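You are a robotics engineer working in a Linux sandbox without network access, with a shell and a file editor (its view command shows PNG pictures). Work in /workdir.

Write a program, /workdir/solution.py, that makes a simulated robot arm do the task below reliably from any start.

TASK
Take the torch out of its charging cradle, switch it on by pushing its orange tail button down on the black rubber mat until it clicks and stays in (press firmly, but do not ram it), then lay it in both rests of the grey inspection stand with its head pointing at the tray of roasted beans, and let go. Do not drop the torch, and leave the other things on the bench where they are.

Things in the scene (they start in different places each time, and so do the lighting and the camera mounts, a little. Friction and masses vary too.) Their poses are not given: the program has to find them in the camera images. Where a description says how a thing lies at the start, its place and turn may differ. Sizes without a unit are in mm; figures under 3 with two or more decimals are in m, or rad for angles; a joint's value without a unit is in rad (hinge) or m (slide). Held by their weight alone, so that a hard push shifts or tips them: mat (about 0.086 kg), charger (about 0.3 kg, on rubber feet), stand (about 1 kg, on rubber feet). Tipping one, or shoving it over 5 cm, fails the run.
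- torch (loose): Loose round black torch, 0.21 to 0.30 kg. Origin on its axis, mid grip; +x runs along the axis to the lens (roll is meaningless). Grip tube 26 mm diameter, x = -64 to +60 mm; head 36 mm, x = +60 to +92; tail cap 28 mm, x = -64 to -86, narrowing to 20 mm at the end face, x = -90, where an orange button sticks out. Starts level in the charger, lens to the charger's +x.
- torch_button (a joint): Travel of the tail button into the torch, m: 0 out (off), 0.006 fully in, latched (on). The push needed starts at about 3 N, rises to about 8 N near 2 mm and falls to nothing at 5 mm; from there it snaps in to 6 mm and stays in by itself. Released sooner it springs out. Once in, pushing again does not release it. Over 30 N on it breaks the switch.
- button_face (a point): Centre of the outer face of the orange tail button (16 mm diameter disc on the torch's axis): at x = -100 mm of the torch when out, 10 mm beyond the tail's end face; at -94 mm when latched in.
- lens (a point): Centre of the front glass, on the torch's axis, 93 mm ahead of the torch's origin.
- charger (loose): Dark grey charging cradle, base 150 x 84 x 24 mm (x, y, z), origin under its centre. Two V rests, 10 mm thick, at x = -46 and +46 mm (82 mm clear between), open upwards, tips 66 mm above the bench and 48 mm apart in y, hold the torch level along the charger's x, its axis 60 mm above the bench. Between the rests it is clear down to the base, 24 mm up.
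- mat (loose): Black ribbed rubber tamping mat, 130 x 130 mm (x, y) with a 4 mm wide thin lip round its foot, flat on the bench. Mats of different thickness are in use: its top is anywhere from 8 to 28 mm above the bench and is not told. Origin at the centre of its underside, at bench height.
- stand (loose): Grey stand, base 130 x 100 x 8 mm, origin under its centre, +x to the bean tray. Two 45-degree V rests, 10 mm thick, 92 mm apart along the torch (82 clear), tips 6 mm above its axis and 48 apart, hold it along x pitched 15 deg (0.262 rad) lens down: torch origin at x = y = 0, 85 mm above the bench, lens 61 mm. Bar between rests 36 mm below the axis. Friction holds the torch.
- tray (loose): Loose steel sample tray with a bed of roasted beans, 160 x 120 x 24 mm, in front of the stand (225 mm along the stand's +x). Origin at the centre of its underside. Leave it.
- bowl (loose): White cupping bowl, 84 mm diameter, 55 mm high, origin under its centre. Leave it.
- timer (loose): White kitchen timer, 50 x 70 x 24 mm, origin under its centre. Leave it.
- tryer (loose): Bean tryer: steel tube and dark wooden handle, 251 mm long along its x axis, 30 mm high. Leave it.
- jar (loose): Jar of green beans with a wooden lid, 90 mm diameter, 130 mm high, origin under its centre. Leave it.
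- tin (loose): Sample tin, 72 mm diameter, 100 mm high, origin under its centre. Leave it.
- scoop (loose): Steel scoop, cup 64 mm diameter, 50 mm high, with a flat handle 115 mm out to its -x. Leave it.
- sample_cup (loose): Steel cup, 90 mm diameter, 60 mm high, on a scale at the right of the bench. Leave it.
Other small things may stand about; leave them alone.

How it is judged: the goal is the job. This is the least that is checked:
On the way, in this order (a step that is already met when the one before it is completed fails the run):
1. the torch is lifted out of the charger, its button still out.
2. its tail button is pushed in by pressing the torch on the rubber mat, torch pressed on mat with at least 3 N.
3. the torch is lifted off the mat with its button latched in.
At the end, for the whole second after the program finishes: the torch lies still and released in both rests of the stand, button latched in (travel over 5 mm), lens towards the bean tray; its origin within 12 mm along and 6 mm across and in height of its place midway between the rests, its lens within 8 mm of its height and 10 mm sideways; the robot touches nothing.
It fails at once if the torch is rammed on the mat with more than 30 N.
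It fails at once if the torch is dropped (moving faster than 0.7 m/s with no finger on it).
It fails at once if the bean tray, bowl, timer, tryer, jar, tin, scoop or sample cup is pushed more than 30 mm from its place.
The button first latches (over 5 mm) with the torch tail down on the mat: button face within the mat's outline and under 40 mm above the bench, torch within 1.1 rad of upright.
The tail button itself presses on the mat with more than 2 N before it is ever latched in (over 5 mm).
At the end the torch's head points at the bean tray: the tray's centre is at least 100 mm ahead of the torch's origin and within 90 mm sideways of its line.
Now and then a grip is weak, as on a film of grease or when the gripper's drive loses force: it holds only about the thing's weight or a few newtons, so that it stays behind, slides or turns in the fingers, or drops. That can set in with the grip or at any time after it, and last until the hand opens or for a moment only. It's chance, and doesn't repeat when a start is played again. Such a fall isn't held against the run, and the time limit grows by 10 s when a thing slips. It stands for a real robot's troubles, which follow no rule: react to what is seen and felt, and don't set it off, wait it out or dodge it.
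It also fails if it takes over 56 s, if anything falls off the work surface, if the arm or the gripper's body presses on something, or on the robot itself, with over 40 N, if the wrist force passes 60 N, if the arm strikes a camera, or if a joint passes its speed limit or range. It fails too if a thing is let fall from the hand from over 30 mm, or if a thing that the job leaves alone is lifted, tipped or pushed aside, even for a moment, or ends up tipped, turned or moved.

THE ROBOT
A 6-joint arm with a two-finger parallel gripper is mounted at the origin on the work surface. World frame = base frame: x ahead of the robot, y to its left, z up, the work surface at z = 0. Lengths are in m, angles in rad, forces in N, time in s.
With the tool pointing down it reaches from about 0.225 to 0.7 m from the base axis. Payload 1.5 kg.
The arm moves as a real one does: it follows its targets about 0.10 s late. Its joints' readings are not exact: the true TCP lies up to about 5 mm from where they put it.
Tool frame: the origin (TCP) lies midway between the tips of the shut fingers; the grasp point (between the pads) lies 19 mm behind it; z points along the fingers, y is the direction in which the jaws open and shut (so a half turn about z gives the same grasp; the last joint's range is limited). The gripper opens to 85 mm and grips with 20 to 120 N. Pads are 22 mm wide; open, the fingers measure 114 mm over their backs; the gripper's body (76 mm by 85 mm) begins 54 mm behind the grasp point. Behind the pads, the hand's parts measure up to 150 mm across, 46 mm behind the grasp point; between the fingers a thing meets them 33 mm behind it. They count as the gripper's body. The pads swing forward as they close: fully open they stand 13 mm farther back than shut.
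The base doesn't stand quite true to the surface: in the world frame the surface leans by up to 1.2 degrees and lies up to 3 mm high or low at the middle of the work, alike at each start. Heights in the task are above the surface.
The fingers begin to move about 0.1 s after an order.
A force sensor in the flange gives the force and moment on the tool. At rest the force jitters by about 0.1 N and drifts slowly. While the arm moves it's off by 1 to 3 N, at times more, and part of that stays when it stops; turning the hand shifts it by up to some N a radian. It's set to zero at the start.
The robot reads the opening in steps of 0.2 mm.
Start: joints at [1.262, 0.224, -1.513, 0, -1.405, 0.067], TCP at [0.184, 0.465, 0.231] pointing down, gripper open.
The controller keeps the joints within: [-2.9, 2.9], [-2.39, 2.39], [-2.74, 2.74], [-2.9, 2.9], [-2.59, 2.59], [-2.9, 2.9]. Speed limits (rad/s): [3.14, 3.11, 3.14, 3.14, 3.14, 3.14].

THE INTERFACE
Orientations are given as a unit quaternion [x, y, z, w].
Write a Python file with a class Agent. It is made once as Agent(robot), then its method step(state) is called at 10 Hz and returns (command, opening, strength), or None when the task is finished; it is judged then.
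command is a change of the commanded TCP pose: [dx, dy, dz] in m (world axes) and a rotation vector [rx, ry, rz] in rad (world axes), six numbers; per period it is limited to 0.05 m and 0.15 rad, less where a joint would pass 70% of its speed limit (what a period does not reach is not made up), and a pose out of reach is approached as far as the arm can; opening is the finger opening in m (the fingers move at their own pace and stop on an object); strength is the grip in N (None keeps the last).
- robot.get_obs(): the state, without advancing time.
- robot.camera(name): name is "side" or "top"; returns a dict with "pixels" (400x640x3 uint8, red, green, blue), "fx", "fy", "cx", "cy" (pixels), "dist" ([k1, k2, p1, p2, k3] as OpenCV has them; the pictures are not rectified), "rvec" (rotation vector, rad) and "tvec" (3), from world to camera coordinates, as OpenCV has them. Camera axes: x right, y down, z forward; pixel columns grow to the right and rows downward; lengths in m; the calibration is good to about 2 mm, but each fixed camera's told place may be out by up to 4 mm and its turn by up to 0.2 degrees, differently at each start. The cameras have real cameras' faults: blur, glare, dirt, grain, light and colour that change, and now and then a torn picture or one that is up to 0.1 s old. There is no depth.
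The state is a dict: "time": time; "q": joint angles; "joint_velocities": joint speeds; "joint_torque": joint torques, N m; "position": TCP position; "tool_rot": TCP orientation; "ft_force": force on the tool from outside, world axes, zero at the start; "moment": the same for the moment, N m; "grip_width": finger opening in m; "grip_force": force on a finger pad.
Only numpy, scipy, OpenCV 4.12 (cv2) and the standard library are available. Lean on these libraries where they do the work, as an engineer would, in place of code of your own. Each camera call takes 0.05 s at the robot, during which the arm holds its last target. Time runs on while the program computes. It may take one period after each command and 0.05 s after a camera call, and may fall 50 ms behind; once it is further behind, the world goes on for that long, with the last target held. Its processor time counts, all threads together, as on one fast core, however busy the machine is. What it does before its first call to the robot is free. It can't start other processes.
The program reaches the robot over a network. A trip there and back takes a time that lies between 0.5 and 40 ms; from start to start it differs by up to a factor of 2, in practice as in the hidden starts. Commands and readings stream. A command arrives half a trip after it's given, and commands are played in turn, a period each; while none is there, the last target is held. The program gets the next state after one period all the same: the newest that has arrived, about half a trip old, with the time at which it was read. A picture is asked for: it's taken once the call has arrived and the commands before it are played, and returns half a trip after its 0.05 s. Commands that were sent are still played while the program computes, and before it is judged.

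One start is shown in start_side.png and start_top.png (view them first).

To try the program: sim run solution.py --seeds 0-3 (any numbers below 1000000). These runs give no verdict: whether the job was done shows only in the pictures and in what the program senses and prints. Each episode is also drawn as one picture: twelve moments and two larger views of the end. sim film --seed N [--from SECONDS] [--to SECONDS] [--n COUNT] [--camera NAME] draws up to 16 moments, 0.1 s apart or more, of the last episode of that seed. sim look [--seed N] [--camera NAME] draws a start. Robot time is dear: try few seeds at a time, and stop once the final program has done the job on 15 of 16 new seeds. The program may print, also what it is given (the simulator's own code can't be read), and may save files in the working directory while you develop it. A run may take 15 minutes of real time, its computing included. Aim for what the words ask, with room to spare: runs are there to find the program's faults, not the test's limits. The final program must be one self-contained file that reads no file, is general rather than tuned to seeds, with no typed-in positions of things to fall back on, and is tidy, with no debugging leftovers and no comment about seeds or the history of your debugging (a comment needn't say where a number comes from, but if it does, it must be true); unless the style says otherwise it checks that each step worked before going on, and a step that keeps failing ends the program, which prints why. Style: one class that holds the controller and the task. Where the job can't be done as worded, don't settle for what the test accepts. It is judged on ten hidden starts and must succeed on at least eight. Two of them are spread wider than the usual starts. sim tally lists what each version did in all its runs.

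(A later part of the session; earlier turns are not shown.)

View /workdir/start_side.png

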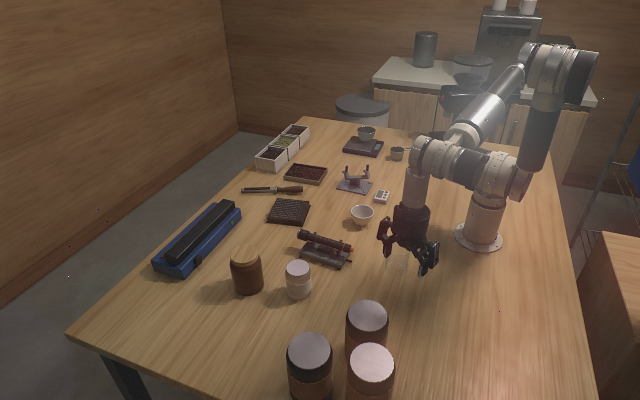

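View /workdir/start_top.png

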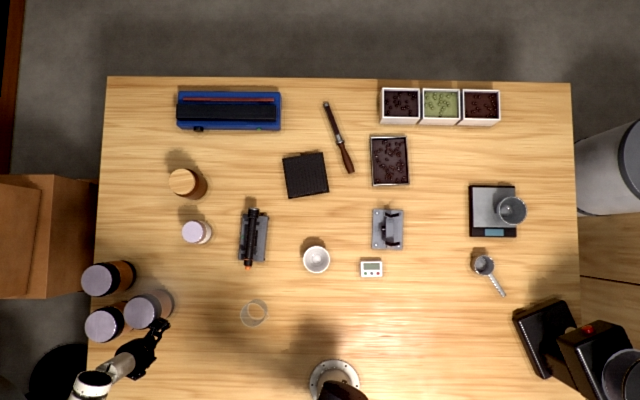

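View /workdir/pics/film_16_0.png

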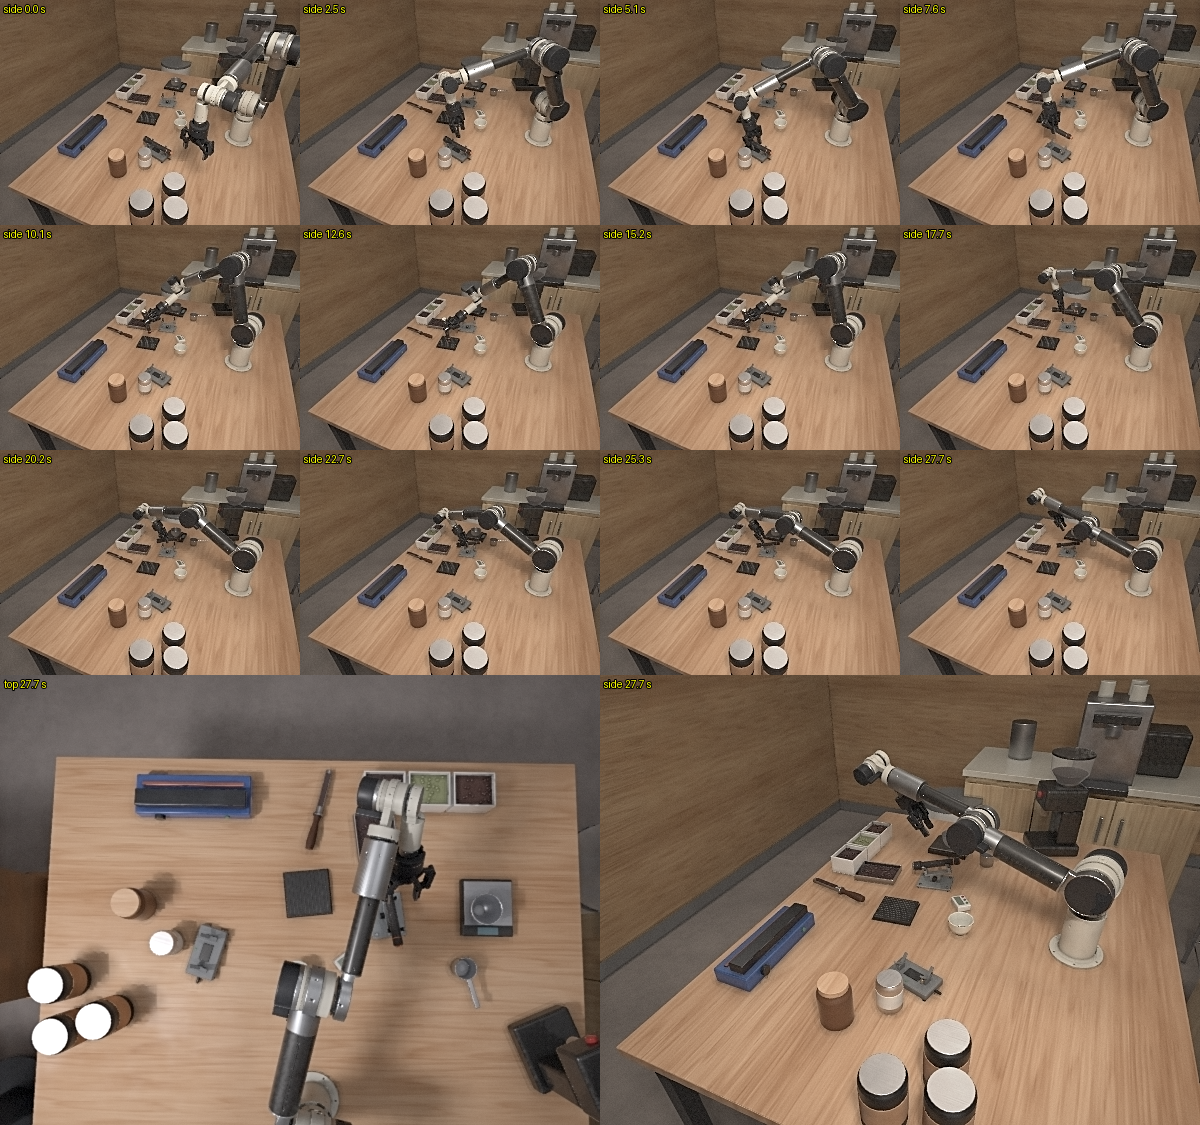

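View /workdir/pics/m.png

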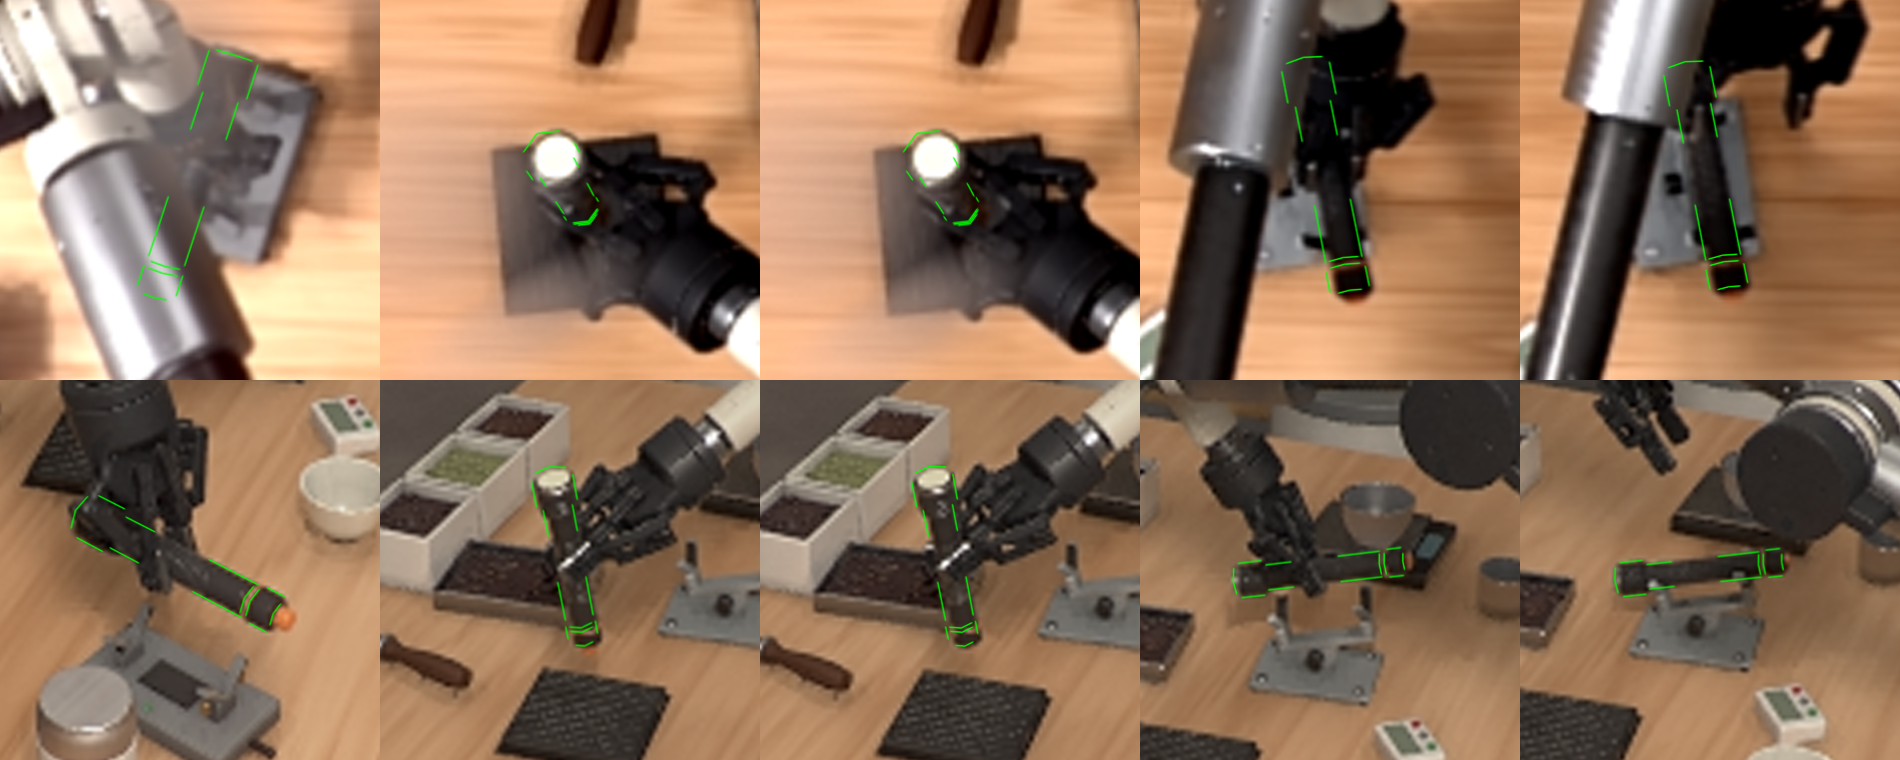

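```bash
cd /workdir; cat > ik.py <<'E'
import numpy as np
from scipy.spatial.transform import Rotation as Ro
np.set_printoptions(precision=2,suppress=True,linewidth=200)
ax=np.eye(3)[[2,1,1,2,1,2]]*np.array([1,1,-1,1,-1,1])[:,None]
L=np.array([[0,.0126,.2616],[0,0,.3574],[0,0,.4254],[0,-.0459,0],[0,0,.3084-.019],[0,0,0]])
import cv2
def fk(q):
    R=np.eye(3);p=np.zeros(3);A=[];P=[]
    for i in range(6):
        A.append(R@ax[i]);P.append(p);R=R@cv2.Rodrigues(ax[i]*q[i])[0];p=p+R@L[i]
    A=np.array(A);return p,R@np.diag([-1,1,-1.]),np.r_[np.cross(A,p-np.array(P)).T,A.T]
def ik(x,q):
    T=Ro.from_euler('ZY',x[3:]).as_matrix()
    for _ in range(30):
        p,R,J=fk(q);e=np.r_[x[:3]-p,cv2.Rodrigues(T@R.T)[0].ravel()]
        if abs(e).max()<1e-4:break
        q=q+np.clip(np.linalg.solve(J.T@J+1e-5*np.eye(6),J.T@e),-.3,.3)
    return q
def path(a,b,lead,ts):
    c=b-a;t=max(np.linalg.norm(c[:3])/.25,np.linalg.norm(c[3:])/ts)
    s=np.linspace(0,1,int(np.ceil(t/.1))+1);s=s*s*(3-2*s);S=np.repeat(s[:,None],5,1)
    S[:,3]=s+lead*s*(1-s)
    return a+S*c
rng=np.random.default_rng(0)
for az,lead,ts in[(.85,0,.8),(.85,.9,.8),(1.0,.9,.8),(1.0,0,.8),(1.15,.9,.8),(1.0,.9,.7)]:
    O=[];rng=np.random.default_rng(0)
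    for k in range(150):
        sd=rng.choice([-1,1]);ch=np.array([rng.uniform(.36,.6),sd*rng.uniform(.15,.38),.15,rng.uniform(-.5,.5),0])
        ch[4]=np.clip((.72-np.hypot(*ch[:2]))/.29,0,.35)
        m=np.array([rng.uniform(.43,.72),rng.uniform(-.15,.15),.2,0,-np.pi/2+.5]);m[3]=np.arctan2(m[1],m[0])+az
        b=np.arctan2(ch[1],ch[0]);q=ik(ch,np.array([b,.5,-1.3,0,-1.5,b-ch[3]]));Q=[]
        P=path(ch,m,lead,ts)
        for x in P:q=ik(x,q);Q.append(q)
        Q=np.array(Q);q=ik(m-[0,0,.1,0,0],q)
        O.append(np.r_[abs(np.diff(Q,axis=0)).max()*10,abs(Q[:,4]).min(),abs(np.r_[Q,[q]]).max(0),len(P)/10])
    O=np.array(O);print(az,lead,ts,'speed pct',np.percentile(O[:,0],[50,80,95,100]),'q5min',O[:,1].min().round(2),O[:,2:].max(0),O[:,-1].mean())
E
OMP_NUM_THREADS=1 python3 ik.py
```

```text
0.85 0 0.8 speed pct [2.48 3.1  3.61 4.05] q5min 0.52 [0.85 0.97 2.26 1.37 1.81 2.41 2.8 ] 2.24
0.85 0.9 0.8 speed pct [2.07 2.57 2.91 3.32] q5min 0.65 [0.85 0.97 2.19 1.37 1.81 2.41 2.8 ] 2.24
1.0 0.9 0.8 speed pct [2.01 2.47 2.74 3.06] q5min 0.72 [0.84 0.97 2.12 1.26 1.81 2.4  2.9 ] 2.335333333333333
1.0 0 0.8 speed pct [2.39 2.99 3.34 3.75] q5min 0.58 [0.84 0.97 2.22 1.26 1.81 2.4  2.9 ] 2.335333333333333
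1.15 0.9 0.8 speed pct [1.97 2.37 2.63 2.88] q5min 0.79 [0.82 1.   2.08 1.16 1.81 2.4  3.1 ] 2.4466666666666668
1.0 0.9 0.7 speed pct [1.75 2.16 2.43 2.91] q5min 0.72 [0.84 0.97 2.12 1.26 1.81 2.4  3.3 ] 2.648666666666667
```

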